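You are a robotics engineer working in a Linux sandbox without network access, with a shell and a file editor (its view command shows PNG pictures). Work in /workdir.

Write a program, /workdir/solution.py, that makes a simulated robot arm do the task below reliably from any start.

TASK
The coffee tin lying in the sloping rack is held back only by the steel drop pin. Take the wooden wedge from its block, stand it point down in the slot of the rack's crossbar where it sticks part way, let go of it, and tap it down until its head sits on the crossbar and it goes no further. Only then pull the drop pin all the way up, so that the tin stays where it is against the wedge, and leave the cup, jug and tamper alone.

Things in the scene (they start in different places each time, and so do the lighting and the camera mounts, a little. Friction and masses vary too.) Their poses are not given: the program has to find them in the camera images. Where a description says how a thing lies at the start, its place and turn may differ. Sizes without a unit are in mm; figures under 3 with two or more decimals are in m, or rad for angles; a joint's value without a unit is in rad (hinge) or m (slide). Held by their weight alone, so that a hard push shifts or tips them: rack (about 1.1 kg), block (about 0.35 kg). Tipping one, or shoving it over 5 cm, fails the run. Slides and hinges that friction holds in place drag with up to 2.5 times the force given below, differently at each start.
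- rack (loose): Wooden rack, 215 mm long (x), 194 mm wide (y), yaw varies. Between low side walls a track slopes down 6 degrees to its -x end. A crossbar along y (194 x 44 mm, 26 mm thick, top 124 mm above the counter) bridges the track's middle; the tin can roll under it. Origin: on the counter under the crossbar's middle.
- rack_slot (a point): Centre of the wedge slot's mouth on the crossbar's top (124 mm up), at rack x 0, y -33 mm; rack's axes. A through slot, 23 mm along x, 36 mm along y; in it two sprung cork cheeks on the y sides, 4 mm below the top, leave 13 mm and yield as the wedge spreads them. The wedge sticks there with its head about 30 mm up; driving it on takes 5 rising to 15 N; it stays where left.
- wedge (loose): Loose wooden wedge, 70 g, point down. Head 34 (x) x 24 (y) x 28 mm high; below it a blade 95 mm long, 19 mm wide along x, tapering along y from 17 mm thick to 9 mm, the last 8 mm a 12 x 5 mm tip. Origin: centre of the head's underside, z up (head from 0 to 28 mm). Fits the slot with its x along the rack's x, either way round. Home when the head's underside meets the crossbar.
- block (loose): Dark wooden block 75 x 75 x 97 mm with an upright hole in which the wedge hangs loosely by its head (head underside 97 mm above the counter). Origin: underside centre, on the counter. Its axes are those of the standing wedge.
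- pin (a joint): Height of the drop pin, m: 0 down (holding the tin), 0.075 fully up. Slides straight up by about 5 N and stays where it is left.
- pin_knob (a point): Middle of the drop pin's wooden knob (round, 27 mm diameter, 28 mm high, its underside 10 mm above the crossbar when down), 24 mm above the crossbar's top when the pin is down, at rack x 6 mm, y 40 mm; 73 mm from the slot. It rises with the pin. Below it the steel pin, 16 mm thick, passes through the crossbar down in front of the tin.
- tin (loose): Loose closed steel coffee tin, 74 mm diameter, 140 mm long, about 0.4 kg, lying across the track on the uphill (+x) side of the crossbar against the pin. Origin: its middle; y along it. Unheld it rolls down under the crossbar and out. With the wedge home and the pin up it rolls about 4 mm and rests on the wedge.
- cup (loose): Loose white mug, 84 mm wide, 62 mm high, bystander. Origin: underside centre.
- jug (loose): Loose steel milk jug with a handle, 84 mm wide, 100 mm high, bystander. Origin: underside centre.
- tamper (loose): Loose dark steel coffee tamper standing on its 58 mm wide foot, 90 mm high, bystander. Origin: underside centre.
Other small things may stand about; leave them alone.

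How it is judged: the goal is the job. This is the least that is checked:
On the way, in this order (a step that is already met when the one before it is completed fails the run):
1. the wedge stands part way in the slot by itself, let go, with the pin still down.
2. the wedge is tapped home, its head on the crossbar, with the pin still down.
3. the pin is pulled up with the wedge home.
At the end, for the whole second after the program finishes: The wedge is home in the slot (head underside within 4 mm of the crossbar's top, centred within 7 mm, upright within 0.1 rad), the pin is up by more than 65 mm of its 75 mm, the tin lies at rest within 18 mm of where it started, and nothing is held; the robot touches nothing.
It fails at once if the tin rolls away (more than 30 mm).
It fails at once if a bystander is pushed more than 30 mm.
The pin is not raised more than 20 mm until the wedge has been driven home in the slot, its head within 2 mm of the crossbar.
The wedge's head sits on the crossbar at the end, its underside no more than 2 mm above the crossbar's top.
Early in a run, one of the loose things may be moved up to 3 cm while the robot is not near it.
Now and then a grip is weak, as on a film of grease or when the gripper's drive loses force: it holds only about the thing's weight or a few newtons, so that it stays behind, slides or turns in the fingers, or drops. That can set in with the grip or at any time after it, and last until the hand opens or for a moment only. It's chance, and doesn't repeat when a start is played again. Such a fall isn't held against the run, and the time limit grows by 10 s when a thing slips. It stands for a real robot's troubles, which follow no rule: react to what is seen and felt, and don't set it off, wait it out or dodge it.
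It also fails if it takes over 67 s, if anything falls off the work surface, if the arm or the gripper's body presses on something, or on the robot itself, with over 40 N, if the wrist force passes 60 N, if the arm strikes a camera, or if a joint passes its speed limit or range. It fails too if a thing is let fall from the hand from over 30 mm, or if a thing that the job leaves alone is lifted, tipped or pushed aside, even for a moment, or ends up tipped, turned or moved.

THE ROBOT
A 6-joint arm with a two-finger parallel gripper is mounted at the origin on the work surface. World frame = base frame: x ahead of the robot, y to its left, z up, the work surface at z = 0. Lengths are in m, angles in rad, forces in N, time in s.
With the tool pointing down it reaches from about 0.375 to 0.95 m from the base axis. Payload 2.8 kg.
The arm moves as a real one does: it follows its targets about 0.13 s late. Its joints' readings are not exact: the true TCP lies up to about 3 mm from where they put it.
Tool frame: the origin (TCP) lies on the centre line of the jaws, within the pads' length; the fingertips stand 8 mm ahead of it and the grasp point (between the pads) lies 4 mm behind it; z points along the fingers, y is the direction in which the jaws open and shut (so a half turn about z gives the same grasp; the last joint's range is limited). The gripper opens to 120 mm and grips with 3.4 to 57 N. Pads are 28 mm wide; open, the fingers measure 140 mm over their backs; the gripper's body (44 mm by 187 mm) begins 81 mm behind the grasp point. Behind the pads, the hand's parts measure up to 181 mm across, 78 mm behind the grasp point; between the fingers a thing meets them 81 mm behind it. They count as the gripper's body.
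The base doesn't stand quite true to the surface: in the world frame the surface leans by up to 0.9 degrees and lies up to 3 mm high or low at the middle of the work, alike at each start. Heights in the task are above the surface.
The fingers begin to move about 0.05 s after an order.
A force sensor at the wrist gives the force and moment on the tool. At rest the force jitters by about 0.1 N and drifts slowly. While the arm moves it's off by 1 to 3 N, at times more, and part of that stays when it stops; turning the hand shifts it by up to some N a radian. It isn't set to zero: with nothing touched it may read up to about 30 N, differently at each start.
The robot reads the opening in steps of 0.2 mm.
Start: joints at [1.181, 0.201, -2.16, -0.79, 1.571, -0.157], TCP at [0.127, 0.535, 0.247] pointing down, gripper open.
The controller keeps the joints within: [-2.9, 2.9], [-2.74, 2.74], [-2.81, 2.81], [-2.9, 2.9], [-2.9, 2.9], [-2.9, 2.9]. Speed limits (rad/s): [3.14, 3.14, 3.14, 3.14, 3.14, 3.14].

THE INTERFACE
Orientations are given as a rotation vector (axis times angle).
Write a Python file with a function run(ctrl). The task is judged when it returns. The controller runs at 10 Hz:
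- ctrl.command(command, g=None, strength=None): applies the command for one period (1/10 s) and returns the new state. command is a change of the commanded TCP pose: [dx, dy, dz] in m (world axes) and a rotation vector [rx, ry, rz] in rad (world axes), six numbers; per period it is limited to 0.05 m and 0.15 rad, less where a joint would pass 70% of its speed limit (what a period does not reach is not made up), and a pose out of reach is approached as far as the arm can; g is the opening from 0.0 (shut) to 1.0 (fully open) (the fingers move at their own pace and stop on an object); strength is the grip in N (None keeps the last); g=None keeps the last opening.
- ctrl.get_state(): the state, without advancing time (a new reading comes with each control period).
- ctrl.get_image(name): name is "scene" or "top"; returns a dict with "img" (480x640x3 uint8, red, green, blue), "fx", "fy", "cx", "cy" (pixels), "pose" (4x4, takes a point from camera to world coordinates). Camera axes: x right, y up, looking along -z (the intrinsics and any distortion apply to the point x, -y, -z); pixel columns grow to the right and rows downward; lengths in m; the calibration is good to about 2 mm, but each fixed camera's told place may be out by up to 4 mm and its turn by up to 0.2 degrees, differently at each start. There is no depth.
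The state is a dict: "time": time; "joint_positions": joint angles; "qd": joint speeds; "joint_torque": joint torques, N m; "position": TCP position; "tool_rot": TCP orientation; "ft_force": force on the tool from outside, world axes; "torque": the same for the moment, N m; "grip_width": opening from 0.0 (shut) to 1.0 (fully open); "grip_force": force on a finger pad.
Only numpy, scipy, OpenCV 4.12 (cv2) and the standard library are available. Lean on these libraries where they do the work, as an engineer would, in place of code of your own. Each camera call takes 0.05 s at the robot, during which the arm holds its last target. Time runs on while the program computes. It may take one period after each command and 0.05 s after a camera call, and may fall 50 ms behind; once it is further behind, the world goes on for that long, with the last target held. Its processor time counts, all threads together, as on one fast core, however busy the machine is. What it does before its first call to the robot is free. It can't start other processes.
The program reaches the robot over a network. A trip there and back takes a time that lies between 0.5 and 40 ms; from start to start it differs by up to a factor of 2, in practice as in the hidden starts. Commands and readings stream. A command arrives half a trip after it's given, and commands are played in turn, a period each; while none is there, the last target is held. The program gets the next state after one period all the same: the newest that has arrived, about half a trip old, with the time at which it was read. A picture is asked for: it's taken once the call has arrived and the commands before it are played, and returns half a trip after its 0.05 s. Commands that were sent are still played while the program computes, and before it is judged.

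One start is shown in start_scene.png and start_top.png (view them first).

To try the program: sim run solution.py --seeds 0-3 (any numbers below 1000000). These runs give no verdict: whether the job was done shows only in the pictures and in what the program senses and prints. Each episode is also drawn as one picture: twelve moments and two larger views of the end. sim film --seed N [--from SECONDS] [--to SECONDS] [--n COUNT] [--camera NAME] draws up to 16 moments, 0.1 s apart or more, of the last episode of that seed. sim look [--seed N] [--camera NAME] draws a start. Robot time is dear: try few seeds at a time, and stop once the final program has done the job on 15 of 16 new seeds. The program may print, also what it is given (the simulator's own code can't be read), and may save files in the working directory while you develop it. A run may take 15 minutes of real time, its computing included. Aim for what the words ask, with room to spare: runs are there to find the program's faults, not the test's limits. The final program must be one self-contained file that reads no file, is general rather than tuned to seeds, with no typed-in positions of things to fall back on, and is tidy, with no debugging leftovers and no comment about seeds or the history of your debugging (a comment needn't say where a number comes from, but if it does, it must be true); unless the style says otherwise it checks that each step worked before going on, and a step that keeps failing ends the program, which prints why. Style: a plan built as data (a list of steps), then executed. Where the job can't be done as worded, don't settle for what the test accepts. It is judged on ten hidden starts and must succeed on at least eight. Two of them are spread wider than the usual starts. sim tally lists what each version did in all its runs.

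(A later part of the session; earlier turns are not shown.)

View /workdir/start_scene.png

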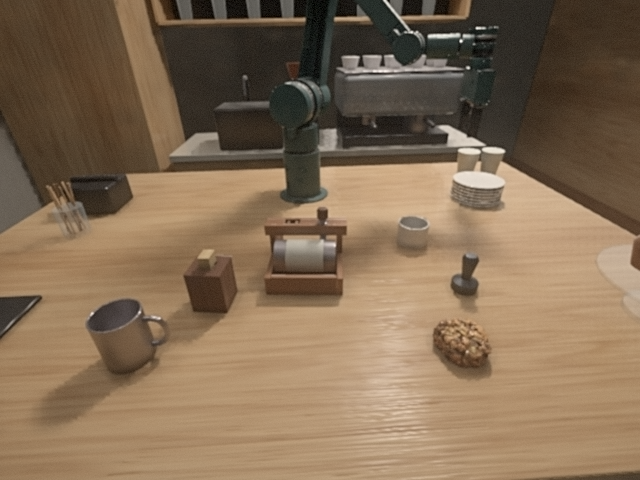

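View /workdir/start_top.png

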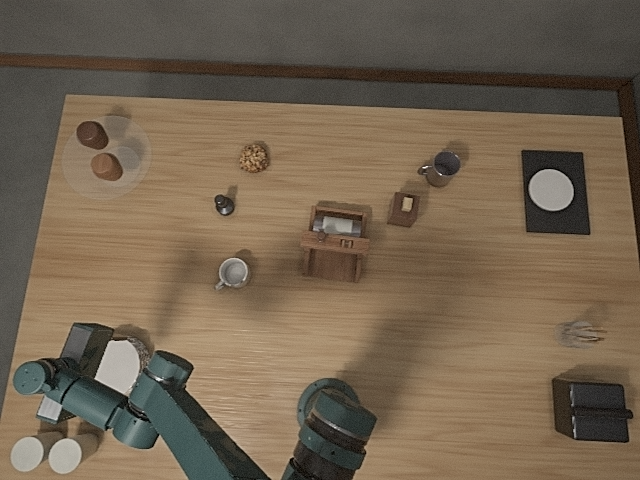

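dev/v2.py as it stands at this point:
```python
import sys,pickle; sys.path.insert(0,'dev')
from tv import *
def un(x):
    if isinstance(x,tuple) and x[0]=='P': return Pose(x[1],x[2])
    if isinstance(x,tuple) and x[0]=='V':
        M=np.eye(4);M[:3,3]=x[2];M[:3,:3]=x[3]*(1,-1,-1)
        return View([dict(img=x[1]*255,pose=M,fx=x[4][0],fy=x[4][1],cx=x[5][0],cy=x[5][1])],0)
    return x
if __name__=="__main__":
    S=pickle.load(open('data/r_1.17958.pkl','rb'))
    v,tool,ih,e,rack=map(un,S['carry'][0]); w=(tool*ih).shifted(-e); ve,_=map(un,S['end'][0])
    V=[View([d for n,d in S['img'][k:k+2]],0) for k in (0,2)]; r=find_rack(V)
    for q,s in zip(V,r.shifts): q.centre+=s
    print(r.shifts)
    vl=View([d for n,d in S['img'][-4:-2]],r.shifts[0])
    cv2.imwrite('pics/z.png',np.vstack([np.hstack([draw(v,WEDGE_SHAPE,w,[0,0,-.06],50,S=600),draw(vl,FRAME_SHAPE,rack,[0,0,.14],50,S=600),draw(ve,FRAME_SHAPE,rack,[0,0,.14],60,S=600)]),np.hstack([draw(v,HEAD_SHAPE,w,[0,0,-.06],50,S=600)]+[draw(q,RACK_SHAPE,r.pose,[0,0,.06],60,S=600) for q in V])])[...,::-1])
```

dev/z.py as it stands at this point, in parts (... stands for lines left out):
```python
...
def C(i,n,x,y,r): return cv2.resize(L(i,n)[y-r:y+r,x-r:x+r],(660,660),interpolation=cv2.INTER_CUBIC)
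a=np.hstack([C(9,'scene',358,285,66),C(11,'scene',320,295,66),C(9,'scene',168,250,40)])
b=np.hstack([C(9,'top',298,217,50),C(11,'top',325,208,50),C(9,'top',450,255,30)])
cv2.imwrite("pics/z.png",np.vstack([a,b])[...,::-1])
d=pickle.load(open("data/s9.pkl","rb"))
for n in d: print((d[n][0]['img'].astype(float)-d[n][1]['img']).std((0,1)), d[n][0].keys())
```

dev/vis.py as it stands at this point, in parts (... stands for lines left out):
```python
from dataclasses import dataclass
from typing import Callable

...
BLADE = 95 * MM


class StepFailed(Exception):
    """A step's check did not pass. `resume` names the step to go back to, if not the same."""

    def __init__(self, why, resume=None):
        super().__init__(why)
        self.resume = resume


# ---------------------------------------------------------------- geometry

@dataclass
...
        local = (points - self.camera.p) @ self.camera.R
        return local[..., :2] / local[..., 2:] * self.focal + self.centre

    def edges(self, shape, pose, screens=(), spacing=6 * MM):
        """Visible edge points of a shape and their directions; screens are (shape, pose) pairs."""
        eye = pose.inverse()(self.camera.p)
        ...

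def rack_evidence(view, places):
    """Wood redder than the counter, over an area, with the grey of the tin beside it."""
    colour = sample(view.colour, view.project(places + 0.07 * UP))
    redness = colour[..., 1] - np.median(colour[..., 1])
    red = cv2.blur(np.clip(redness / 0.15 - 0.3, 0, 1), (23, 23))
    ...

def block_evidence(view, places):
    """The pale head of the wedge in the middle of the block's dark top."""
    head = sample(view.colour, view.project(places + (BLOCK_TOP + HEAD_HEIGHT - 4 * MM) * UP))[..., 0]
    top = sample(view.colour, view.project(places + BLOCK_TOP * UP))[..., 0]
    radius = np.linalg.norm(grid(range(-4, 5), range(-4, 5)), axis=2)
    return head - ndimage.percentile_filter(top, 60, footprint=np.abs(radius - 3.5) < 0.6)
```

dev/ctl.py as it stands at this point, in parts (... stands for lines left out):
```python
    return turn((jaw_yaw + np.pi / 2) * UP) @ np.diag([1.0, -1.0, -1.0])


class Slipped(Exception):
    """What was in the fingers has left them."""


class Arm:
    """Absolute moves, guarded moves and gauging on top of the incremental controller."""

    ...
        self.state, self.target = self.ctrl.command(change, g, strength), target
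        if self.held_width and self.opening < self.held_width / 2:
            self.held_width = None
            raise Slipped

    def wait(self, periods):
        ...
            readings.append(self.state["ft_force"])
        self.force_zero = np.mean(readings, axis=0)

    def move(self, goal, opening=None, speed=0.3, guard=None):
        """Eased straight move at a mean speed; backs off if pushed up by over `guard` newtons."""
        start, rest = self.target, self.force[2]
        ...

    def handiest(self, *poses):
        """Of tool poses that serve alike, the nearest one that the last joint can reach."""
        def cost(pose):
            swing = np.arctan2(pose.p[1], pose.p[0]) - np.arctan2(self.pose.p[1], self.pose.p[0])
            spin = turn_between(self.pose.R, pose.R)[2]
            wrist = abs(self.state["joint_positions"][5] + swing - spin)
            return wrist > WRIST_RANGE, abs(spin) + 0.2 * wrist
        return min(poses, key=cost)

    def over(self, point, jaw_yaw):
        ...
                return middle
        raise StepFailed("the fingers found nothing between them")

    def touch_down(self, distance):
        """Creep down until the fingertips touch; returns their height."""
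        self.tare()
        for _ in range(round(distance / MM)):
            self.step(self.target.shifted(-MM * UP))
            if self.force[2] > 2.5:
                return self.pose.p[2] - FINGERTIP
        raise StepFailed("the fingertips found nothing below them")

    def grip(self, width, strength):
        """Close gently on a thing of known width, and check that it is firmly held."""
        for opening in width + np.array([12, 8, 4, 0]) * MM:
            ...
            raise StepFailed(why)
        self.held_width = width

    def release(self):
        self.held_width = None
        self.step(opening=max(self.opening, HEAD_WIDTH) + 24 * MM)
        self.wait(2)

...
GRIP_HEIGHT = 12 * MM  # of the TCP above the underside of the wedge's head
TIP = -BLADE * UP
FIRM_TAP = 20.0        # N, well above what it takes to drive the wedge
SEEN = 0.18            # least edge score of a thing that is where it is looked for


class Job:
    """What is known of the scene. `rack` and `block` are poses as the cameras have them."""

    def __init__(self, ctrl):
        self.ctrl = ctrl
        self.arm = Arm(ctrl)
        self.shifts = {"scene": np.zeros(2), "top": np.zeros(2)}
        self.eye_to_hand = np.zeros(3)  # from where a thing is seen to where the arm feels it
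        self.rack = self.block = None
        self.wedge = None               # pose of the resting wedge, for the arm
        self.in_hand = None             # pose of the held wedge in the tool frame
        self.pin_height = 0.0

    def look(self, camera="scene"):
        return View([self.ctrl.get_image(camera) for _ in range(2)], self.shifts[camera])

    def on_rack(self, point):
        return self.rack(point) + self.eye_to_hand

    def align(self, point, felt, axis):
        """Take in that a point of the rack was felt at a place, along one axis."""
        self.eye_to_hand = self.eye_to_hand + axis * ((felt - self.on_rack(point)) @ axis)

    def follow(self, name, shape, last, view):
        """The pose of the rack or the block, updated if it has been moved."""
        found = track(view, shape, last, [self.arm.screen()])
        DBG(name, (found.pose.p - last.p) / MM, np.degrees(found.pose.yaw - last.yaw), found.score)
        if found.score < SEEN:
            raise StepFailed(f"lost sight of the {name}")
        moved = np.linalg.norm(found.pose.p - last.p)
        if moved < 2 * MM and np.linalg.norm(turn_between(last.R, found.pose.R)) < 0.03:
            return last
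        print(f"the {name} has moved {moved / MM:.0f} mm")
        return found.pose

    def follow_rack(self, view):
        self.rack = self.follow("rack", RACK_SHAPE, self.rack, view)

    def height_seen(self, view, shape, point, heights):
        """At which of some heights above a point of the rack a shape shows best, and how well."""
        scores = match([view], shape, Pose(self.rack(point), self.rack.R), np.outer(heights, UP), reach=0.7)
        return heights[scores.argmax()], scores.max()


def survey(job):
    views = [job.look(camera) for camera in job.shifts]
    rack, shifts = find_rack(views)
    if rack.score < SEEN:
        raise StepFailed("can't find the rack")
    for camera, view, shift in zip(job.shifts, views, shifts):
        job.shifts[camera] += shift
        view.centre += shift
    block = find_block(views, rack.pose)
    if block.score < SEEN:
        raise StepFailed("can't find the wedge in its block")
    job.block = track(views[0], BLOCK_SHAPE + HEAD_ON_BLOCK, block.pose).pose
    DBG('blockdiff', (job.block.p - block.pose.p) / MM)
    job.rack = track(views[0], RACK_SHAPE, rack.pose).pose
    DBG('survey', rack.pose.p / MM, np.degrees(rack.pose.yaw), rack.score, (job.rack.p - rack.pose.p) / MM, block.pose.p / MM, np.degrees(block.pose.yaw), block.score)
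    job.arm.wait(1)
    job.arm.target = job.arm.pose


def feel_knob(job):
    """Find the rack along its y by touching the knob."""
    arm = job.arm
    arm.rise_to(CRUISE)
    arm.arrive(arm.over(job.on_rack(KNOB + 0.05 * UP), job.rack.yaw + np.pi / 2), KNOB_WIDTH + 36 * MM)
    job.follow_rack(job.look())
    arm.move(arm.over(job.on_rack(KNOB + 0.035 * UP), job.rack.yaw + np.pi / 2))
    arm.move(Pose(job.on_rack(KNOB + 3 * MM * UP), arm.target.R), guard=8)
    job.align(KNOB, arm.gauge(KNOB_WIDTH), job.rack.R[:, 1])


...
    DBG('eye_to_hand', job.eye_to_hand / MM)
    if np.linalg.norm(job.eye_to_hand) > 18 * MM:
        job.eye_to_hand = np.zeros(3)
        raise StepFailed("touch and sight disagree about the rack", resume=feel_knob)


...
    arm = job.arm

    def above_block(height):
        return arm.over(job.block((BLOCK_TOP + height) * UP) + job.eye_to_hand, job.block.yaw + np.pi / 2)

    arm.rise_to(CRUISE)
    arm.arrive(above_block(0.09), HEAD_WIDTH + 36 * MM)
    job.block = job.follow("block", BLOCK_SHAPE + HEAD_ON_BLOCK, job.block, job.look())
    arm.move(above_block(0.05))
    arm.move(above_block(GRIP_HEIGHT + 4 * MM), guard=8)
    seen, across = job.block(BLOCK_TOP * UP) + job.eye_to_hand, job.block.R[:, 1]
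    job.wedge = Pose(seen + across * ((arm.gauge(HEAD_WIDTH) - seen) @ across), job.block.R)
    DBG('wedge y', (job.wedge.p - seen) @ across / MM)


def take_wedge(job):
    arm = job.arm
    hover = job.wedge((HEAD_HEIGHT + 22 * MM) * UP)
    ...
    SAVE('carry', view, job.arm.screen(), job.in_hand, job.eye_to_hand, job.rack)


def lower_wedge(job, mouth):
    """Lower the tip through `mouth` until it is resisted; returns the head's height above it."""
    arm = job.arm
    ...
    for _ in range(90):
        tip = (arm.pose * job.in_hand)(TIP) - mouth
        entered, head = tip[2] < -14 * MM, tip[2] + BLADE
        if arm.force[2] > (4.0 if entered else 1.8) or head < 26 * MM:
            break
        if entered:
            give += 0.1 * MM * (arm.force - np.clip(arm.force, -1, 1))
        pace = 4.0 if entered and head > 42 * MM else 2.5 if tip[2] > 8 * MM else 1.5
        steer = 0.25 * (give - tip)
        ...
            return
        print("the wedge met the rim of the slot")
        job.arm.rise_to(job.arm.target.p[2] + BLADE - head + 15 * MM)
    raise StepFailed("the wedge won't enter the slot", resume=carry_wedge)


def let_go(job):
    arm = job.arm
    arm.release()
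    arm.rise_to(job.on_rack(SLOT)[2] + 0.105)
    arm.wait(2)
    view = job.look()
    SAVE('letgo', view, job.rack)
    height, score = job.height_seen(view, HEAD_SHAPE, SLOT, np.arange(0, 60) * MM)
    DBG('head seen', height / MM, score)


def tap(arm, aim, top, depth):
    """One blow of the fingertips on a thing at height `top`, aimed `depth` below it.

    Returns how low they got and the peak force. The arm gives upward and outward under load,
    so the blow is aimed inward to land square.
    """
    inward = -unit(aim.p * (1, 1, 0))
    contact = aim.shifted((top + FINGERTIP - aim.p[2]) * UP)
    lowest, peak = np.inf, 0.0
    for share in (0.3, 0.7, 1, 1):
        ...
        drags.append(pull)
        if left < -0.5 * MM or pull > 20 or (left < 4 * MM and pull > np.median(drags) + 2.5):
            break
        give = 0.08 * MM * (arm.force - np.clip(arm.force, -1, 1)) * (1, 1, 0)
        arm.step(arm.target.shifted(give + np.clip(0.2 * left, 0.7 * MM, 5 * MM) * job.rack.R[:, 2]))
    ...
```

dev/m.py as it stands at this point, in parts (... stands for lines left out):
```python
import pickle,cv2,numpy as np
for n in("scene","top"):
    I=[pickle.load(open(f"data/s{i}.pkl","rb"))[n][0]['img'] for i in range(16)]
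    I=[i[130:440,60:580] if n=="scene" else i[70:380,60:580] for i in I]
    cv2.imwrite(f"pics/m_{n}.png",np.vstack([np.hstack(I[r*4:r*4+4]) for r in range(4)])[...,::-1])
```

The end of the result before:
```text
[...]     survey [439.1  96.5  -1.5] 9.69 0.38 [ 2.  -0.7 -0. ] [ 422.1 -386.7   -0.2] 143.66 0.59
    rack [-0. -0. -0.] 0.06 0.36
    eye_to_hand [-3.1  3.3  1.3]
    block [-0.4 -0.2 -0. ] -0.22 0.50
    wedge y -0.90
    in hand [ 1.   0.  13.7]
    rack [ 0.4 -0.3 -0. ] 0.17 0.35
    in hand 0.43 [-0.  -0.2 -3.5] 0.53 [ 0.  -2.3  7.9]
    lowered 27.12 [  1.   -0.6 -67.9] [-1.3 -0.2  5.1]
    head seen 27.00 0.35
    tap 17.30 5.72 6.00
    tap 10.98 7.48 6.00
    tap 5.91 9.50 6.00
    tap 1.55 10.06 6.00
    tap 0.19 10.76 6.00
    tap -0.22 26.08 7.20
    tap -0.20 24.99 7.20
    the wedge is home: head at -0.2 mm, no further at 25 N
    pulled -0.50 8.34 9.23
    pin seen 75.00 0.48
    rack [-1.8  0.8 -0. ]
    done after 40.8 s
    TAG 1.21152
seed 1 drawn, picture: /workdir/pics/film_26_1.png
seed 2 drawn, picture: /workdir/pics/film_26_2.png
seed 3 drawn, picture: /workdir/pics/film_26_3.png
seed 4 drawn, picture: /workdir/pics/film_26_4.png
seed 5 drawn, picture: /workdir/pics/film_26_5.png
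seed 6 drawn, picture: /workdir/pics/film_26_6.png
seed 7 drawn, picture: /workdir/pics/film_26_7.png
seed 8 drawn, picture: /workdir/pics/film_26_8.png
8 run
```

```bash
cd /workdir; awk '/^seed 4:/{f=1} /^seed 5:/{f=0} f' dev/log1.txt | grep -E '^    (tap|pin)' | tail -n +18;  awk '/^seed 8:/{f=1} f' dev/log1.txt | grep -E '^    (pin)'
cat > dev/v3.py <<'E'
import sys,re; sys.path.insert(0,'dev')
from v2 import *
T=[]
for t in re.findall(r'TAG (\S+)',open('dev/log1.txt').read()):
    S=pickle.load(open(f'data/r_{t}.pkl','rb'))
    v,tool,ih,e,rack=map(un,S['carry'][0]); w=(tool*ih).shifted(-e); ve,_=map(un,S['end'][0]); vl,_=map(un,S['letgo'][0])
    T.append(np.vstack([draw(v,WEDGE_SHAPE[2:],w,[0,0,-.05],35,S=260),draw(vl,FRAME_SHAPE[1:2],rack,[0,-.033,.15],24,S=260),draw(ve,FRAME_SHAPE[1:2],rack,[0,-.033,.13],20,S=260),draw(ve,KNOB_SHAPE,rack.shifted(.075*UP),[0,.04,.14],22,S=260)]))
cv2.imwrite('pics/z.png',np.hstack(T)[...,::-1])
E
python3 dev/v3.py
```

View /workdir/pics/z.png

```text
    tap [-0.1  0.4 22.7] [ 0.3 -0.   0.3]
    tap [ 1.5 -0.2 20.4] [ 0.4 -0.4  6.4]
    tap [ 0.8 -0.  17. ] [ 2.2 -0.4  7.3]
    tap [ 0.5 -0.  16.2] [ 2.4 -1.1  7.1]
    tap [-1.1  0.3 16.4] [ 1.5 -0.4  2.5]
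    tap [-2.3  0.6 16.5] [-0.  -0.1 -0.3]
    tap 8.23 7.29 6.00
    tap [-1.4  0.5 17.7] [ 0.7 -0.2  0.5]
    tap [-0.4  0.5 17.5] [ 0.2  0.1 -0.1]
    tap [ 1.9 -0.3 15.9] [ 1.5 -0.9  7.5]
    tap [ 2.2 -0.4 13.5] [ 4.1 -1.   9.2]
    tap [ 2.1 -0.4 12.8] [ 4.1 -1.2  8. ]
    tap [-0.6  0.2 13. ] [ 1.1 -0.7  1.8]
    tap [-2.2  0.7 13.2] [-0.   0.  -0.5]
    tap 4.84 9.22 6.00
    tap [-1.2  0.6 14.5] [1.  0.  0.6]
    tap [-0.5  0.7 14.2] [ 0.2  0.4 -0.2]
    tap [ 1.8 -0.1 12.7] [ 1.  -0.7  7.3]
    tap [ 2.4 -0.3 10.8] [ 3.5 -0.9  9.5]
    tap [ 2.4 -0.3 10.3] [ 3.7 -1.2  8.4]
    tap [-0.3  0.3 10.5] [ 1.  -1.1  2.3]
    tap [-2.1  1.4 10.6] [ 0.1  0.3 -0.1]
    tap 2.33 9.50 6.00
    tap [-1.3  1.4 11.8] [ 0.9 -0.2  0.6]
    tap [-1.1  1.5 11.4] [ 0.  -0.3 -0.5]
    tap [ 1.5  0.9 10.8] [0.  0.4 0.3]
    tap [2.3 0.6 9.5] [ 0.7 -0.3  8.8]
    tap [2.  0.7 8.8] [ 2.7 -0.6  6.1]
    tap [-0.5  1.1  8.9] [ 1.8 -0.5  2.4]
    tap [-2.2  1.5  9.1] [ 0.5 -0.2 -0.1]
    tap 0.78 8.85 6.00
    tap [-1.3  1.4 10.4] [ 0.7 -0.1  0.8]
    tap [-1.   1.5 10. ] [-0.5  0.1 -0.6]
    tap [1.5 0.9 9.4] [ 0.4 -0.2  0.1]
    tap [2.1 0.8 8.1] [-0.7  0.2  9.4]
    tap [2.3 0.7 7.9] [ 0.2 -0.   9.7]
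    tap [-0.1  1.1  8. ] [ 1.3 -1.3  1.6]
    tap [-2.   1.4  8.2] [ 0.4 -0.3  0.1]
    tap -0.08 9.69 7.20
    tap [-1.   1.4  9.7] [1.  0.  0.7]
    tap [-0.9  1.5  9.2] [-0.4  1.3 -0.6]
    tap [1.7 0.8 8.5] [ 0.8 -0.1  0.5]
    tap [2.2 0.8 7.8] [-9.2  1.4 20.4]
    tap [2.4 0.7 7.8] [-7.6  1.5 19.5]
    tap [0.2 1.  7.9] [ 1.  -0.7  1.9]
    tap [-1.7  1.3  8.3] [ 0.1 -0.5 -0.2]
    tap -0.22 20.37 8.40
    pin 75.00 [ 2.1 -0.6 -1. ] 26.25
    pin 75.00 [ 2.2 -0.4 -1. ] 26.25
    pin 74.96 [ 3.8 -0.3 -5. ] 26.25
    pin 72.53 [ 1.2 -0.5 -6.6] 26.25
    pin 66.15 [ 1.6 -0.4 -5.6] 26.25
    pin 60.37 [-1.7 -0.2 -5.5] 26.25
    pin 54.44 [-1.7  0.4 -6.2] 26.25
    pin 48.34 [-2.7  0.8 -5.8] 26.25
    pin 42.73 [-2.5  0.1 -6. ] 26.25
    pin 37.33 [-3.   0.  -6.2] 26.25
    pin 32.05 [-2.5  0.8 -6.6] 26.25
    pin 26.85 [-2.9  0.4 -6.8] 26.25
    pin 21.66 [-2.2  0.4 -5.7] 26.25
    pin 16.53 [-1.6  0.6 -5.2] 26.25
    pin 11.92 [-1.9  0.8 -5.5] 26.25
    pin 8.26 [-1.2  1.  -6. ] 26.25
    pin 5.58 [-0.6  0.1 -5.2] 26.25
    pin 3.75 [ 0.3  0.6 -5.7] 26.25
    pin 2.48 [ 0.7  0.8 -6. ] 26.25
    pin 1.62 [ 1.1  0.7 -5.7] 26.25
    pin 1.02 [ 0.9  1.  -5.8] 26.25
    pin 0.40 [ 0.8  0.8 -5.9] 26.25
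    pin -0.25 [ 1.1  0.5 -6.5] 26.25
    pin -0.26 [ 0.9  0.2 -7.9] 26.25
    pin -0.36 [ 0.8 -0.3 -9.8] 26.25
    pin seen 76.00 0.53
    pin 75.00 [-5.  -1.1  8.3] 26.25
    pin 74.99 [-5.2 -1.1  8.4] 26.25
    pin 74.79 [ 3.   0.1 -8.2] 26.25
    pin 71.55 [-0.8  1.2 -8.4] 26.25
    pin 65.50 [-0.1  0.3 -8.9] 26.25
    pin 59.53 [-1.3  0.3 -8.6] 26.25
    pin 53.32 [-1.4  0.8 -8.9] 26.25
    pin 47.60 [-1.4  0.4 -8. ] 26.25
    pin 42.23 [-0.8 -0.1 -9. ] 26.25
    pin 36.96 [-1.3  0.  -8.3] 26.25
    pin 31.78 [-1.1  0.3 -8.2] 26.25
    pin 26.66 [-1.4  0.3 -8.5] 26.25
    pin 21.60 [-0.7  0.3 -8.9] 26.25
    pin 16.58 [-1.2  0.3 -8.2] 26.25
    pin 12.07 [-1.4  0.5 -8. ] 26.25
    pin 8.44 [-1.1 -0.1 -8.7] 26.25
    pin 5.76 [-1.3  0.6 -8.1] 26.25
    pin 3.86 [-0.8  0.6 -8. ] 26.25
    pin 2.55 [-0.8  0.7 -8.1] 26.25
    pin 1.65 [-0.7  0.7 -8.1] 26.25
    pin 0.90 [-0.6  0.5 -8.4] 26.25
    pin 0.20 [-0.1  0.4 -8.4] 26.25
    pin -0.50 [-0.3  0.4 -9.2] 26.25
    pin seen 75.00 0.48
```

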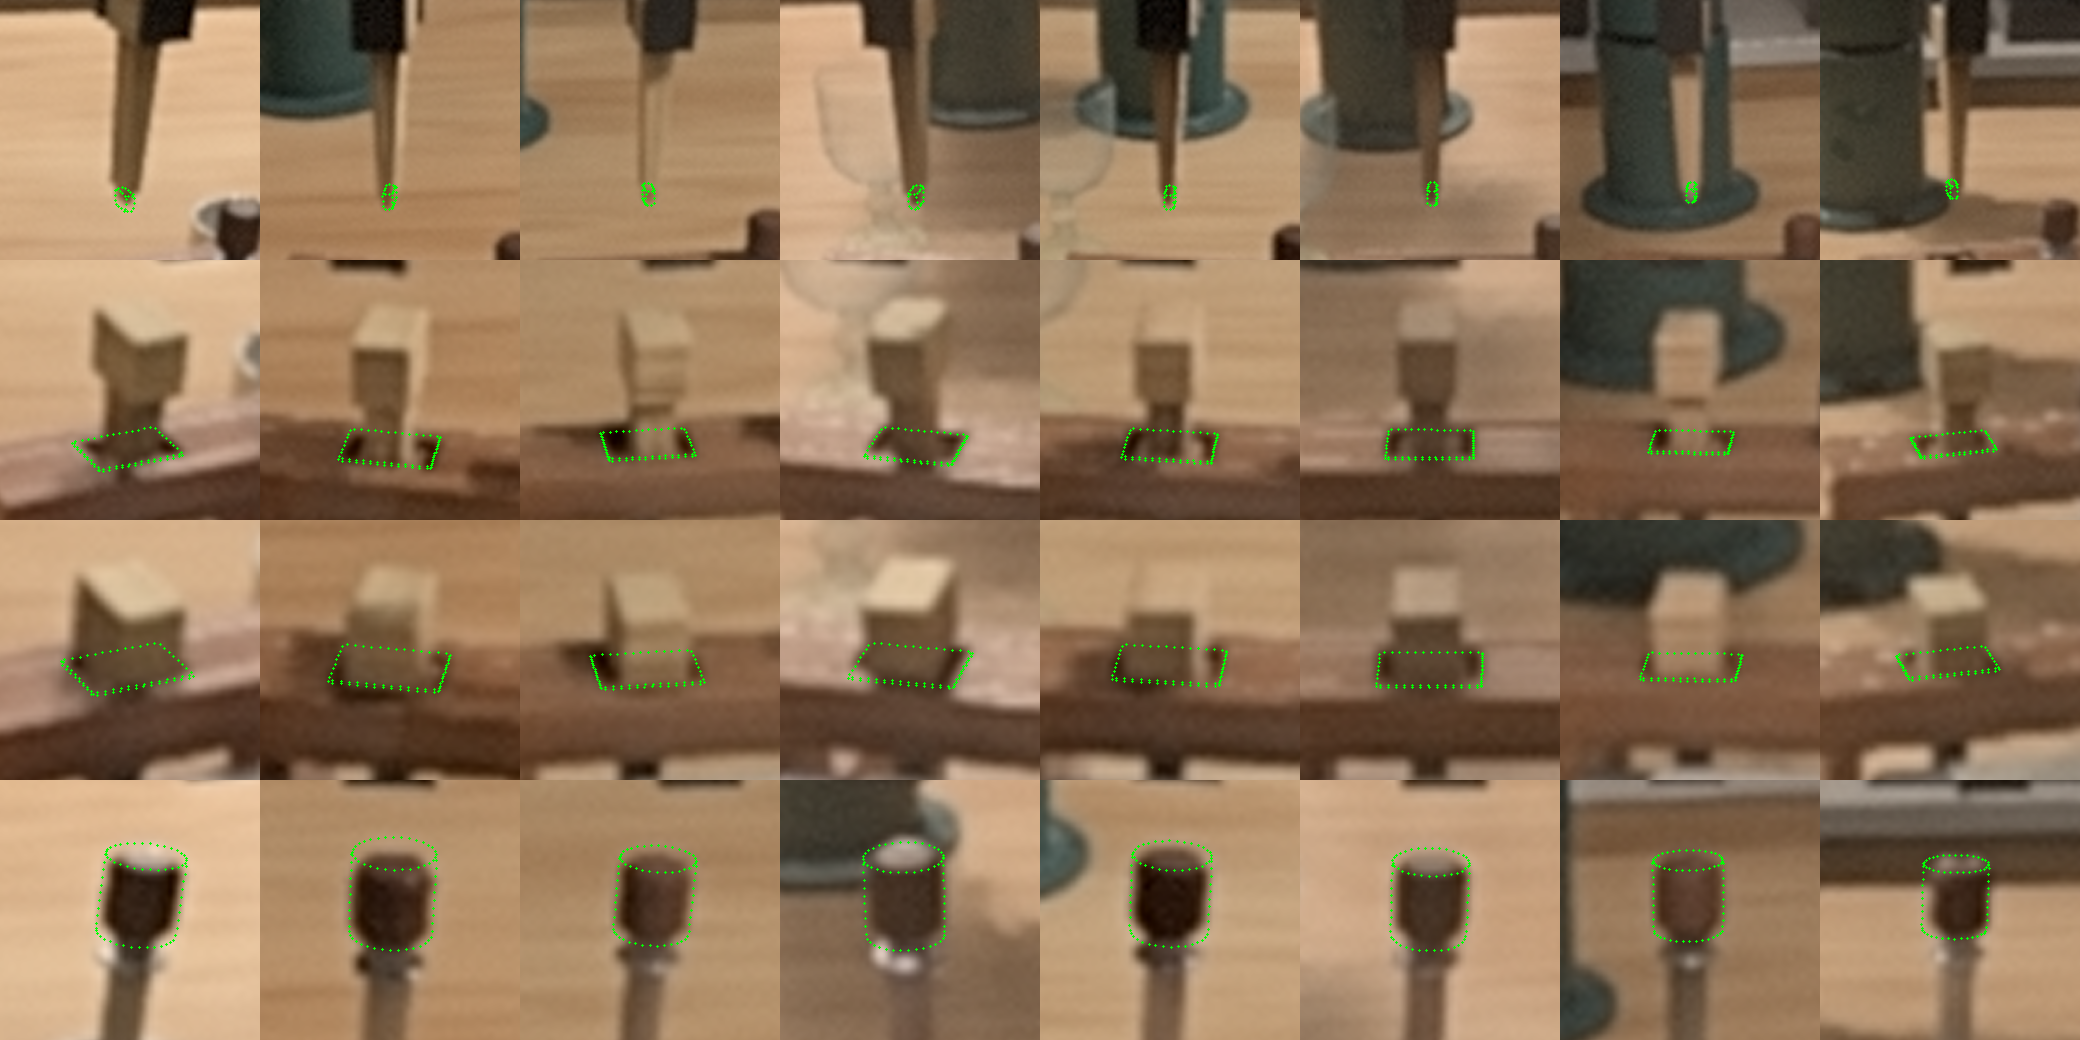

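```bash
cd /workdir; cat >> dev/vis.py <<'E'


def hangs_in_block(views, block):
    """Whether the wedge's pale head shows on the block's dark top."""
    head = grid([-10, 0, 10], [-6, 0, 6], [122]).reshape(-1, 3) * MM
    top = grid([-28, 28], [-28, 0, 28], [97]).reshape(-1, 3) * MM
    return all(np.median(view.colour_at(block(head))[:, 0])
               > np.median(view.colour_at(block(top))[:, 0]) + 0.12 for view in views)


def lying_poses(place):
    """The wedge at rest on its broad side and on its narrow side, its head's middle over a place."""
    broad = turn([-np.pi / 2 + 0.086, 0, 0])
    narrow = turn([0, -np.pi / 2 + 0.086, 0])
    return [Pose(place + size / 2 * UP - HEAD_HEIGHT / 2 * R[:, 2] * (1, 1, 0), R)
            for R, size in ((broad, HEAD_WIDTH), (narrow, HEAD_LENGTH))]


def find_lying_wedge(views, earlier, level):
    """The wedge on the counter, from what has changed since the earlier views."""
    changes = {view: view.minus(before) for view, before in zip(views, earlier)}

    def evidence(view, places):
        """Wood that has come to look paler than the counter was."""
        points = places + (level + HEAD_WIDTH) * UP
        colour, change = view.colour_at(points), changes[view].colour_at(points)
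        wooden = np.all(colour - np.median(colour, axis=(0, 1)) > (-0.3, -0.35, -0.12), axis=2)
        paler = change[..., 0] - change[..., 1]
        return cv2.blur(wooden * np.clip(paler - ndimage.median_filter(paler, 9), 0, 0.2), (3, 3)) ** 0.5

    far, near = np.arange(-16, 17, 4) * MM, np.arange(-6, 7, 2) * MM
    changed, sightings = list(changes.values()), []
    for place in likely_places(views, evidence, 2):
        for pose in lying_poses(place + level * UP):
            guess = search(changed, WEDGE_SHAPE, swivelled(pose, range(0, 360, 6)), grid(far, far, [0]), reach=1.2)
            guess = search(changed, WEDGE_SHAPE, swivelled(guess.pose, range(-6, 7, 2)), grid(near, near, [0]))
            sightings.append(guess)
            DBG('  cand', place / MM, guess.pose.p / MM, guess.pose.R[:, 2] * 10, guess.score)
    return best(sightings)


def knob_rise(before, after, rack):
    """How far the pin has risen between two views, from the look of its knob."""
    angle, height = grid(np.linspace(-0.8, 0.8, 7), np.arange(-22, 15) * MM).reshape(-1, 2).T
    radius = 0.45 * KNOB_WIDTH
    skin = rack(KNOB + np.c_[radius * np.cos(angle), radius * np.sin(angle), height])
    rises = np.arange(0, 81) * MM
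    unlike = after.colour_at(skin + rises[:, None, None] * UP) - before.colour_at(skin)
    return rises[np.argmin(np.sum(unlike.var(1) + 0.2 * unlike.mean(1) ** 2, axis=1))]
E
python3 - <<'E'
s=open('dev/vis.py').read()
s=s.replace('''    def edges(self, shape''','''    def colour_at(self, points):
        return sample(self.colour, self.project(points))

    def minus(self, earlier):
        """A view of only what has changed since an earlier one."""
        change = copy(self)
        change.colour = self.colour - earlier.colour
        return change

    def edges(self, shape''').replace("from dataclasses","from copy import copy\nfrom dataclasses")
s=s.replace("sample(view.colour, view.project(places + 0.07 * UP))","view.colour_at(places + 0.07 * UP)").replace("sample(view.colour, view.project(places + (BLOCK_TOP + HEAD_HEIGHT - 4 * MM) * UP))","view.colour_at(places + (BLOCK_TOP + HEAD_HEIGHT - 4 * MM) * UP)").replace("sample(view.colour, view.project(places + BLOCK_TOP * UP))","view.colour_at(places + BLOCK_TOP * UP)")
open('dev/vis.py','w').write(s)

s=open('dev/ctl.py').read()
def rep(a,b,new):
    global s
    i=s.index(a); j=s.index(b,i) if b else len(s); s=s[:i]+new+s[j:]
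rep('class Slipped','class Arm','')
s=s.replace("raise Slipped","raise Slipped(\"it slipped from the fingers\")")
rep('    def touch_down','    def grip','''    def touch_down(self, distance):
        """Creep down until something is touched; returns the fingertips' height."""
        self.tare()
        for _ in range(round(distance / MM)):
            self.step(self.target.shifted(-MM * UP))
            if self.force[2] > 2.5:
                return self.pose.p[2] - FINGERTIP
        raise StepFailed("the hand found nothing below it")

''')
s=s.replace("self.step(opening=max(self.opening, HEAD_WIDTH) + 24 * MM)","self.step(opening=HEAD_LENGTH + 22 * MM)")
rep('class Job','def feel_knob','''class Job:
    """What is known of the scene. `rack` and `block` are poses as the cameras have them."""

    def __init__(self, ctrl):
        self.ctrl = ctrl
        self.arm = Arm(ctrl)
        self.shifts = {"scene": np.zeros(2), "top": np.zeros(2)}
        self.eye_to_hand = np.zeros(3)  # from where a thing is seen to where the arm feels it
        self.first_views = self.pin_down_view = None
        self.rack = self.block = None
        self.wedge = None               # pose of the resting wedge, for the arm
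        self.in_hand = None             # pose of the held wedge in the tool frame
        self.regripped = False
        self.pin_height = 0.0
        self.pin_stop_felt = False

    def look(self, camera="scene"):
        return View([self.ctrl.get_image(camera) for _ in range(2)], self.shifts[camera])

    def look_all(self):
        return [self.look(camera) for camera in self.shifts]

    def on_rack(self, point):
        return self.rack(point) + self.eye_to_hand

    def on_block(self, height):
        return self.block((BLOCK_TOP + height) * UP) + self.eye_to_hand

    def align(self, point, felt, axis):
        """Take in that a point of the rack was felt at a place, along one axis."""
        self.eye_to_hand = self.eye_to_hand + axis * ((felt - self.on_rack(point)) @ axis)

    def follow(self, view, name, shape, last, noise):
        """The pose of a thing, updated if it has been moved by more than the camera's noise."""
        found = track(view, shape, last, [self.arm.screen()])
        DBG(name, (found.pose.p - last.p) / MM, np.degrees(found.pose.yaw - last.yaw), found.score)
        if found.score < SEEN:
            raise StepFailed(f"lost sight of the {name}")
        corners = shape[0].starts
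        moved = np.linalg.norm(found.pose(corners) - last(corners), axis=1).mean()
        if moved < noise:
            return last
        print(f"the {name} has moved {moved / MM:.0f} mm")
        return found.pose

    def follow_rack(self, view):
        self.rack = self.follow(view, "rack", RACK_SHAPE, self.rack, 2 * MM)

    def follow_block(self, view, shape):
        self.block = self.follow(view, "block", shape, self.block, 5 * MM)


def survey(job):
    views = job.look_all()
    rack, shifts = find_rack(views)
    if rack.score < SEEN or np.abs(shifts).max() > 4:
        raise StepFailed("can't make out the rack")
    for camera, view, shift in zip(job.shifts, views, shifts):
        job.shifts[camera] += shift
        view.centre += shift
    block = find_block(views, rack.pose)
    if block.score < SEEN or not hangs_in_block(views, block.pose):
        raise StepFailed("can't make out the wedge in its block")
    job.first_views, job.block = views, block.pose
    # From here on the arm hides the rack from above, so it is followed in the scene view.
    job.rack = track(views[0], RACK_SHAPE, rack.pose).pose
    DBG('survey', rack.pose.p / MM, np.degrees(rack.pose.yaw), rack.score, block.pose.p / MM, np.degrees(block.pose.yaw), block.score)
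    job.arm.wait(1)
    job.arm.target = job.arm.pose


''')
s=s.replace('''    job.follow_rack(job.look())
    arm.move(arm.over(job.on_rack(KNOB + 0.035''','''    job.follow_rack(job.look())
    arm.move(arm.over(job.on_rack(KNOB + 0.035''')
s=s.replace("job.block((BLOCK_TOP + height) * UP) + job.eye_to_hand","job.on_block(height)").replace("job.block(BLOCK_TOP * UP) + job.eye_to_hand","job.on_block(0)")
s=s.replace('''job.block = job.follow("block", BLOCK_SHAPE + HEAD_ON_BLOCK, job.block, job.look())''',"job.follow_block(job.look(), BLOCK_SHAPE + HEAD_ON_BLOCK)")
s=s.replace('about the rack", resume=feel_knob)','about the rack")').replace('''enter the slot", resume=carry_wedge)''','''enter the slot")''')
rep('def take_wedge','def lower_wedge','''def grip_head(job):
    """Grip the resting wedge by its head, which centres it between the pads."""
    arm = job.arm
    lengthwise = abs(arm.pose.R[:, 1] @ job.wedge.R[:, 0]) > 0.7
    arm.grip(HEAD_LENGTH if lengthwise else HEAD_WIDTH, 35)
    job.in_hand = arm.pose.inverse() * job.wedge
    job.in_hand.p[1] = 0


def take_wedge(job):
    arm = job.arm
    hover = job.wedge((HEAD_HEIGHT + 22 * MM) * UP)
    arm.rise_to(hover[2])
    arm.arrive(arm.over(hover, job.wedge.yaw), HEAD_LENGTH + 26 * MM)
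    arm.move(Pose(job.wedge(GRIP_HEIGHT * UP), arm.target.R), speed=0.07, guard=8)
    grip_head(job)
    job.regripped = False
    arm.rise_to(CARRY + BLADE + GRIP_HEIGHT, speed=0.14)


def hold_wedge_at(job, tip):
    """The handiest tool pose that holds the wedge upright and in line with the slot."""
    poses = [Pose(tip - R @ TIP, R) * job.in_hand.inverse() for R in (job.rack.R, job.rack.R @ HALF_TURN)]
    # A hand that slants away from the base would bring the wrist down on the counter.
    return job.arm.handiest(*(pose for pose in poses if pose.R[:2, 2] @ unit(tip[:2]) < 0.4))


def sight_wedge_in_hand(job, view):
    """Look whether the wedge has turned between the pads, and take that in."""
    tool, screens = job.arm.pose.shifted(-job.eye_to_hand), [job.arm.screen()]
    slides = np.outer(np.arange(-12, 7, 3) * MM, UP)

    def turned(degrees):
        poses = [tool * Pose(np.zeros(3), turn([0, angle, 0])) * job.in_hand for angle in np.radians(degrees)]
        return search([view], WEDGE_SHAPE, poses, slides, screens=screens, spacing=4 * MM)

    little, much = turned(range(-2, 3)), turned(range(-30, 31))
    DBG('in hand', little.score, much.score, (much.pose(TIP) - (tool * job.in_hand)(TIP)) / MM)
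    seen_sideways = abs(tool.R[:, 1] @ job.rack.R[:, 0]) > 0.7
    if seen_sideways and much.score > max(SEEN, (1.0 if job.regripped else 1.5) * little.score):
        print("the wedge sits askew in the fingers")
        job.in_hand = tool.inverse() * much.pose


def carry_wedge(job):
    arm = job.arm
    arm.arrive(hold_wedge_at(job, job.on_rack(SLOT + (CARRY - BAR_TOP) * UP)))
    arm.wait(1)
    view = job.look()
    arm.wait(1)
    job.follow_rack(view)
    sight_wedge_in_hand(job, view)
    SAVE('carry', view, job.arm.screen(), job.in_hand, job.eye_to_hand, job.rack)


''')
rep('def let_go','def tap(arm','''def let_go(job):
    """Let go, and feel with the shut fingertips that the wedge stands by itself."""
    arm = job.arm
    aim = job.on_rack(SLOT + HEAD_HEIGHT * UP)
    expected = max(job.wedge.p[2] + HEAD_HEIGHT - aim[2], STICKS)
    hover = aim + (expected + FINGERTIP + 18 * MM) * UP
    arm.release()
    arm.rise_to(hover[2])
    arm.arrive(arm.over(hover, job.rack.yaw))
    arm.step(opening=0, strength=40)
    job.pin_down_view = job.look()
    arm.move(arm.target.shifted(-13 * MM * UP))
    height = arm.touch_down(expected + 10 * MM) - aim[2]
    arm.rise_to(arm.target.p[2] + 8 * MM)
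    job.wedge = Pose(job.on_rack(SLOT + height * UP), job.rack.R)
    print(f"the wedge stands in the slot, its head {height / MM:.0f} mm up")


''')
rep('def tap(arm',None,'''def tap(arm, aim, top, advance, press):
    """One blow on a thing at height `top`, to drive it by `advance` and strain the arm by `press`.

    Returns how low the fingertips got and the peak force. The arm gives upward and outward
    under load, so the blow is aimed a little inward.
    """
    contact = aim.shifted((top + FINGERTIP - aim.p[2]) * UP)
    stroke = -0.4 * press * unit(aim.p * (1, 1, 0)) - (advance + press) * UP
    lowest, peak = np.inf, 0.0
    for share in (0.3, 0.7, 1, 1, 0, 0, 0):
        striking = share > 0 and peak < FIRM_TAP + 4
        arm.step(contact.shifted(share * stroke if striking else (lowest - top + 5 * MM) * UP))
        lowest, peak = min(lowest, arm.pose.p[2] - FINGERTIP), max(peak, arm.force[2])
        TRACE('tap', (arm.pose.p - aim.p) / MM, arm.force)
    return lowest, peak


def tap_home(job):
    """Tap the head until it is on the crossbar and a firm tap gains nothing."""
    aim = job.arm.over(job.on_rack(SLOT + HEAD_HEIGHT * UP), job.rack.yaw)
    home, top, press = aim.p[2], job.wedge.p[2] + HEAD_HEIGHT, 6.5 * MM
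    for _ in range(18):
        lowest, peak = tap(job.arm, aim, top, np.clip(1.5 * (top - home), 0, 6 * MM), press)
        gain, top = top - lowest, lowest
        DBG('tap', (top - home) / MM, peak, press / MM)
        if gain < 0.3 * MM and peak > FIRM_TAP and abs(top - home) < MM:
            print(f"the wedge is home: head at {(top - home) / MM:+.1f} mm, no further at {peak:.0f} N")
            return
        if gain < MM:
            press += np.clip((FIRM_TAP + 3 - peak) / 5, 0, 1.3) * MM
    raise StepFailed(f"the wedge stopped {(top - home) / MM:.1f} mm from home")


def pull_pin(job):
    """Draw the pin up until its stop is felt, giving way sideways."""
    arm = job.arm
    job.pin_stop_felt = False
    # With the jaws along the crossbar, the pads keep the off-centre pull from heeling the rack.
    knob = arm.over(job.on_rack(KNOB + job.pin_height * UP), job.rack.yaw + np.pi / 2)
    arm.rise_to(knob.p[2] + 38 * MM)
    arm.arrive(knob.shifted(38 * MM * UP), KNOB_WIDTH + 26 * MM)
    arm.move(knob.shifted(-3 * MM * UP), speed=0.07, guard=8)
    arm.tare()
    arm.grip(KNOB_WIDTH, 45)
    stop, drags = arm.pose.p[2] + PIN_TRAVEL - job.pin_height, []
    for _ in range(45):
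        left = stop - arm.pose.p[2]
        give = 0.08 * MM * beyond(arm.force, 1) * (1, 1, 0)
        arm.step(arm.target.shifted(give + np.clip(0.2 * left, 0.7 * MM, 5 * MM) * UP))
        gain, pull = arm.pose.p[2] - stop + left, -arm.force[2]
        TRACE('pin', left / MM, arm.force, arm.opening / MM)
        if gain > 0.3 * MM:
            drags.append(pull)
        job.pin_stop_felt = left < 5 * MM and len(drags) > 2 and pull > np.median(drags) + 2.5
        if job.pin_stop_felt or left < -MM or pull > HARD_PULL:
            break
    DBG('pulled', left / MM, np.median(drags), pull, job.pin_stop_felt)
    arm.step(arm.target.shifted(-2 * MM * UP))


def check_pin(job):
    """Let go of the knob, draw clear and look whether the pin is all the way up."""
    arm = job.arm
    arm.release()
    arm.rise_to(job.on_rack(KNOB)[2] + PIN_TRAVEL + 0.06)
    arm.wait(2)
    job.pin_height = knob_rise(job.pin_down_view, job.look(), job.rack)
    report = f"the pin is seen {job.pin_height / MM:.0f} mm up, its stop {'' if job.pin_stop_felt else 'not '}felt"
    if job.pin_height < PIN_TRAVEL - (7 if job.pin_stop_felt else 3) * MM:
        raise StepFailed(report)
    print(report)


def check_tin(job):
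    view = job.look()
    rack = track(view, FRAME_SHAPE, job.rack, [(TIN_SHAPE, job.rack)]).pose
    downhill = np.outer(np.arange(-10, 41) * MM, rack.R @ (-1, 0, -0.1))
    tin = search([view], TIN_SHAPE, [rack], downhill, screens=[(FRAME_SHAPE, rack)])
    rolled = (rack.p - tin.pose.p) @ rack.R[:, 0]
    DBG('tin', rolled / MM, tin.score, 'rack', (rack.p - job.rack.p) / MM)
    if tin.score < SEEN or rolled > 15 * MM:
        raise StepFailed("the tin is not seen against the wedge")
    print("the tin rests against the wedge")


# ---------------------------------------------------------------- a dropped wedge

def find_wedge_again(job):
    """Draw the arm out of the cameras' way and look where the wedge has got to."""
    arm = job.arm
    arm.release()
    arm.rise_to(CRUISE + 0.04)
    away = np.sign(np.cross(job.block.p, job.rack.p)[2])
    aside = turn(0.5 * away * UP) @ unit(job.rack.p) * 0.55 + (CRUISE + 0.06) * UP
    arm.arrive(arm.over(aside, np.arctan2(arm.pose.R[1, 1], arm.pose.R[0, 1])))
    views = job.look_all()
    job.follow_rack(views[0])
    job.follow_block(views[0], BLOCK_SHAPE)
    SAVE('lost', *views, *job.first_views, job.rack, job.block)
    if hangs_in_block(views, job.block):
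        print("the wedge is still in its block")
        return feel_wedge
    found = find_lying_wedge(views, job.first_views, job.block.p[2])
    if found.score < SEEN:
        raise StepFailed("the wedge is neither in its block nor flat on the counter")
    job.wedge = found.pose.shifted(job.eye_to_hand)
    return pick_up_wedge


def heading(wedge):
    """Direction in which a lying wedge's head points."""
    return np.arctan2(wedge.R[1, 2], wedge.R[0, 2])


def pick_up_wedge(job):
    arm = job.arm
    head, yaw = job.wedge(HEAD_HEIGHT / 2 * UP), heading(job.wedge)
    place = np.r_[head[:2], job.on_block(-BLOCK_TOP)[2]]
    grasp = arm.over(place + 16 * MM * UP, yaw + np.pi / 2)
    arm.arrive(Pose(place + CRUISE * UP, grasp.R), HEAD_LENGTH + 22 * MM)
    arm.move(grasp.shifted(0.07 * UP), speed=0.2)
    arm.move(grasp, speed=0.04, guard=4)
    # The width between the pads tells which side the wedge lies on.
    width = arm.grip((HEAD_WIDTH, HEAD_LENGTH), 35)
    lying = lying_poses(np.zeros(3))[width == HEAD_LENGTH]
    place[:2] = arm.pose.p[:2]
    job.in_hand = arm.pose.inverse() * Pose(place, turn((yaw - heading(lying)) * UP)) * lying
    arm.rise_to(CRUISE, speed=0.2)


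def lay_wedge_on_block(job):
    """Lay the wedge across the block, where a slanting hand has room, its head away from the rack."""
    arm = job.arm
    away = np.sign(np.cross(job.rack.p, job.block.p)[2])
    sideways = unit(np.cross(away * UP, job.block.p))
    along = max([*job.block.R.T[:2], *-job.block.R.T[:2]], key=lambda axis: axis @ sideways)
    held = arm.pose * job.in_hand
    half = (HEAD_LENGTH if abs(held.R[2, 0]) > 0.7 else HEAD_WIDTH) / 2
    job.wedge = Pose(job.on_block(half) + 22 * MM * along,
                     turn((np.arctan2(along[1], along[0]) - heading(held)) * UP) @ held.R)
    tool = job.wedge * job.in_hand.inverse()
    arm.arrive(tool.shifted((CRUISE - tool.p[2]) * UP))
    arm.move(tool.shifted(6 * MM * UP), speed=0.12, guard=5)
    arm.touch_down(18 * MM)
    job.wedge = arm.pose * job.in_hand
    arm.release()


def regrip_wedge(job):
    """Grip the lying wedge at a slant, lift it and turn it point down."""
    arm = job.arm
    pivot = unit(np.cross(UP, job.wedge.R[:, 2]))
    grasp = Pose(job.wedge(18 * MM * UP) + 3 * MM * UP, turn(0.75 * pivot) @ arm.target.R)
    arm.rise_to(grasp.p[2] + 30 * MM)
    arm.arrive(grasp.shifted(30 * MM * UP))
    arm.move(grasp, speed=0.05, guard=5)
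    grip_head(job)
    job.regripped = True
    arm.rise_to(CARRY + BLADE + GRIP_HEIGHT, speed=0.2)
    arm.move(Pose(arm.target.p, turn(-job.wedge.tilt * pivot) @ arm.target.R))


# ---------------------------------------------------------------- the plan

@dataclass
class Step:
    """An action may return the action to go on with; otherwise the next step follows."""
    name: str
    action: Callable
    on_failure: Callable = None  # where to go on if its check fails, if not with the step itself
    on_slip: Callable = find_wedge_again
    tries: int = 3


def steps_from(action, *plans):
    for plan in plans:
        for index, step in enumerate(plan):
            if step.action is action:
                return plan[index:]


PLAN = [
    Step("find the rack and the wedge", survey),
    Step("feel the knob", feel_knob),
    Step("feel the crossbar", feel_crossbar, on_failure=feel_knob),
    Step("feel the wedge", feel_wedge),
    Step("take the wedge", take_wedge, on_failure=feel_wedge),
    Step("carry the wedge to the slot", carry_wedge),
    Step("stand the wedge in the slot", stand_wedge, on_failure=carry_wedge, on_slip=let_go),
    Step("leave the wedge standing", let_go, on_failure=find_wedge_again),
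    Step("tap the wedge home", tap_home, tries=1),
    Step("pull the pin", pull_pin, on_failure=check_pin, on_slip=check_pin, tries=4),
    Step("see the pin all the way up", check_pin, on_failure=pull_pin, tries=4),
    Step("see the tin in its place", check_tin, tries=2),
]

RECOVERY = [
    Step("find the wedge again", find_wedge_again, tries=2),
    Step("pick the wedge up", pick_up_wedge, on_failure=find_wedge_again, tries=2),
    Step("lay the wedge on the block", lay_wedge_on_block, tries=2),
    Step("grip the wedge anew", regrip_wedge, tries=1),
    *steps_from(carry_wedge, PLAN),
]


def run(ctrl):
    job, todo, failures = Job(ctrl), list(PLAN), Counter()
    while todo:
        step = todo.pop(0)
        DBG('==', step.name, job.arm.state['time'])
        try:
            jump = step.action(job)
        except StepFailed as failure:
            failures[step.name] += 1
            if failures[step.name] >= step.tries:
                print(f"stopped, could not {step.name}: {failure}")
                return
            print(f"at {job.arm.state['time']:.1f} s, trying to {step.name}: {failure}")
            jump = step.on_slip if isinstance(failure, Slipped) else step.on_failure or step.action
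        if jump:
            todo = steps_from(jump, PLAN, RECOVERY)
    print(f"done after {job.arm.state['time']:.1f} s")
''')
s=s.replace("(arm.force - np.clip(arm.force, -1, 1))","beyond(arm.force, 1)")
s=s.replace("class Arm:",'''def beyond(values, deadband):
    return values - np.clip(values, -deadband, deadband)


class Arm:''')
s=s.replace("SEEN = 0.18","HARD_PULL = 16.0       # N, more than the pin's drag can be\nSTICKS = 30 * MM       # height of the wedge's head when the cheeks catch it\nSEEN = 0.18").replace("head < 26 * MM","head < STICKS - 2 * MM")
rep('    def grip(self','    def release','''    def grip(self, widths, strength):
        """Close gently on a thing that has one of the given widths, and check that it is firmly held."""
        widths = np.atleast_1d(widths)
        for opening in np.arange(widths.max() + 12 * MM, widths.min() - MM, -4 * MM):
            self.step(opening=opening, strength=strength)
        self.step(opening=0)
        self.wait(2)
        width = float(widths[np.argmin(np.abs(widths - self.opening))])
        if abs(self.opening - width) > 3 * MM or self.state["grip_force"] < strength / 2:
            why = f"poor grip, {self.opening / MM:.0f} mm wide at {self.state['grip_force']:.0f} N"
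            self.release()
            raise StepFailed(why)
        self.held_width = width
        return width

''')
rep('    def move(self','            if guard','''    def wrist_at(self, pose):
        """The turn about the vertical that leads to a tool pose, and the last joint's angle there."""
        now = self.pose
        swing = np.arctan2(pose.p[1], pose.p[0]) - np.arctan2(now.p[1], now.p[0])
        spin = np.angle(complex(*pose.R[:2, 1]) / complex(*now.R[:2, 1]))
        return spin, self.state["joint_positions"][5] + swing - spin

    def move(self, goal, opening=None, speed=0.3, guard=None):
        """Eased straight move at a mean speed; backs off if pushed up by over `guard` newtons."""
        start, rest = self.target, self.force[2]
        span, spin = goal.p - start.p, turn_between(start.R, goal.R)
        if abs(self.wrist_at(goal)[1]) > np.pi:
            spin -= 2 * np.pi * unit(spin)  # the long way round keeps the last joint in range
        length = np.linalg.norm(span)
        duration = max(length / speed, 2 * length ** 0.5, np.linalg.norm(spin) / 0.95, PERIOD)
        for u in np.linspace(0, 1, int(np.ceil(duration / PERIOD)) + 1)[1:]:
            share = u * u * (3 - 2 * u)
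            self.step(Pose(start.p + share * span, turn(share * spin) @ start.R), opening)
''')
rep('        def cost(pose)','        return min(poses','''        def cost(pose):
            spin, wrist = self.wrist_at(pose)
            return abs(wrist) > WRIST_RANGE, abs(spin) + 0.2 * abs(wrist)
''')
open('dev/ctl.py','w').write(s)
s=open('dev/vis.py').read()
rep('class StepFailed','# -------','''class StepFailed(Exception):
    """A step's check did not pass."""


class Slipped(StepFailed):
    """What was in the fingers has left them."""


''')
s=s.replace("from copy","from collections import Counter\nfrom copy")
open('dev/vis.py','w').write(s)
E
cat > dev/v4.py <<'E'
import sys,re; sys.path.insert(0,'dev')
from v2 import *
for t in re.findall(r'TAG (\S+)',open('dev/log1.txt').read())+['1.17958']:
    S=pickle.load(open(f'data/r_{t}.pkl','rb'))
    ve,r0=map(un,S['end'][0]); vl=un(S.get('letgo',S['carry'])[0][0])
    rack = track(ve, FRAME_SHAPE, r0, [(TIN_SHAPE, r0)]).pose
    tin = search([ve], TIN_SHAPE, [rack], np.outer(np.arange(-10, 41) * MM, rack.R @ (-1, 0, -0.1)), screens=[(FRAME_SHAPE, rack)])
    print(knob_rise(vl,ve,r0),knob_rise(vl,un(S['carry'][0][0]),r0),(rack.p - tin.pose.p) @ rack.R[:, 0],tin.score)
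for i in range(16):
    d=pickle.load(open(f"data/s{i}.pkl","rb"));V=[View(d[n],0) for n in d]; r,sh=find_rack(V)
    for v,s in zip(V,sh): v.centre+=s
    b=find_block(V,r.pose).pose
    head = grid([-10, 0, 10], [-6, 0, 6], [122]).reshape(-1, 3) * MM
    top = grid([-28, 28], [-28, 0, 28], [97]).reshape(-1, 3) * MM
    print([round(float(np.median(v.colour_at(b(head))[:, 0])- np.median(v.colour_at(b(top))[:, 0])),2) for v in V],end=' ')
E
python3 dev/v4.py
```

```text
0.075 0.0 0.009000000000000032 0.50555867
0.075 0.0 0.005999999999999958 0.49215284
0.077 0.0 0.006999999999999977 0.45870078
0.075 0.0 0.005000000000000047 0.41345266
0.076 0.0 0.005999999999999993 0.4395861
0.075 0.0 0.025000000000000015 0.4280162
0.076 0.0 0.005000000000000011 0.4770781
0.075 0.0 0.02799999999999998 0.39128813
0.075 0.0 0.0020000000000000018 0.3972748
[0.55, 0.63] [0.53, 0.62] [0.52, 0.59] [0.48, 0.49] [0.31, 0.51] [0.48, 0.54] [0.38, 0.42] [0.45, 0.51] [0.35, 0.53] [0.55, 0.68] [0.48, 0.59] [0.21, 0.45] [0.52, 0.54] [0.5, 0.48] [0.39, 0.37] [0.45, 0.49]
```

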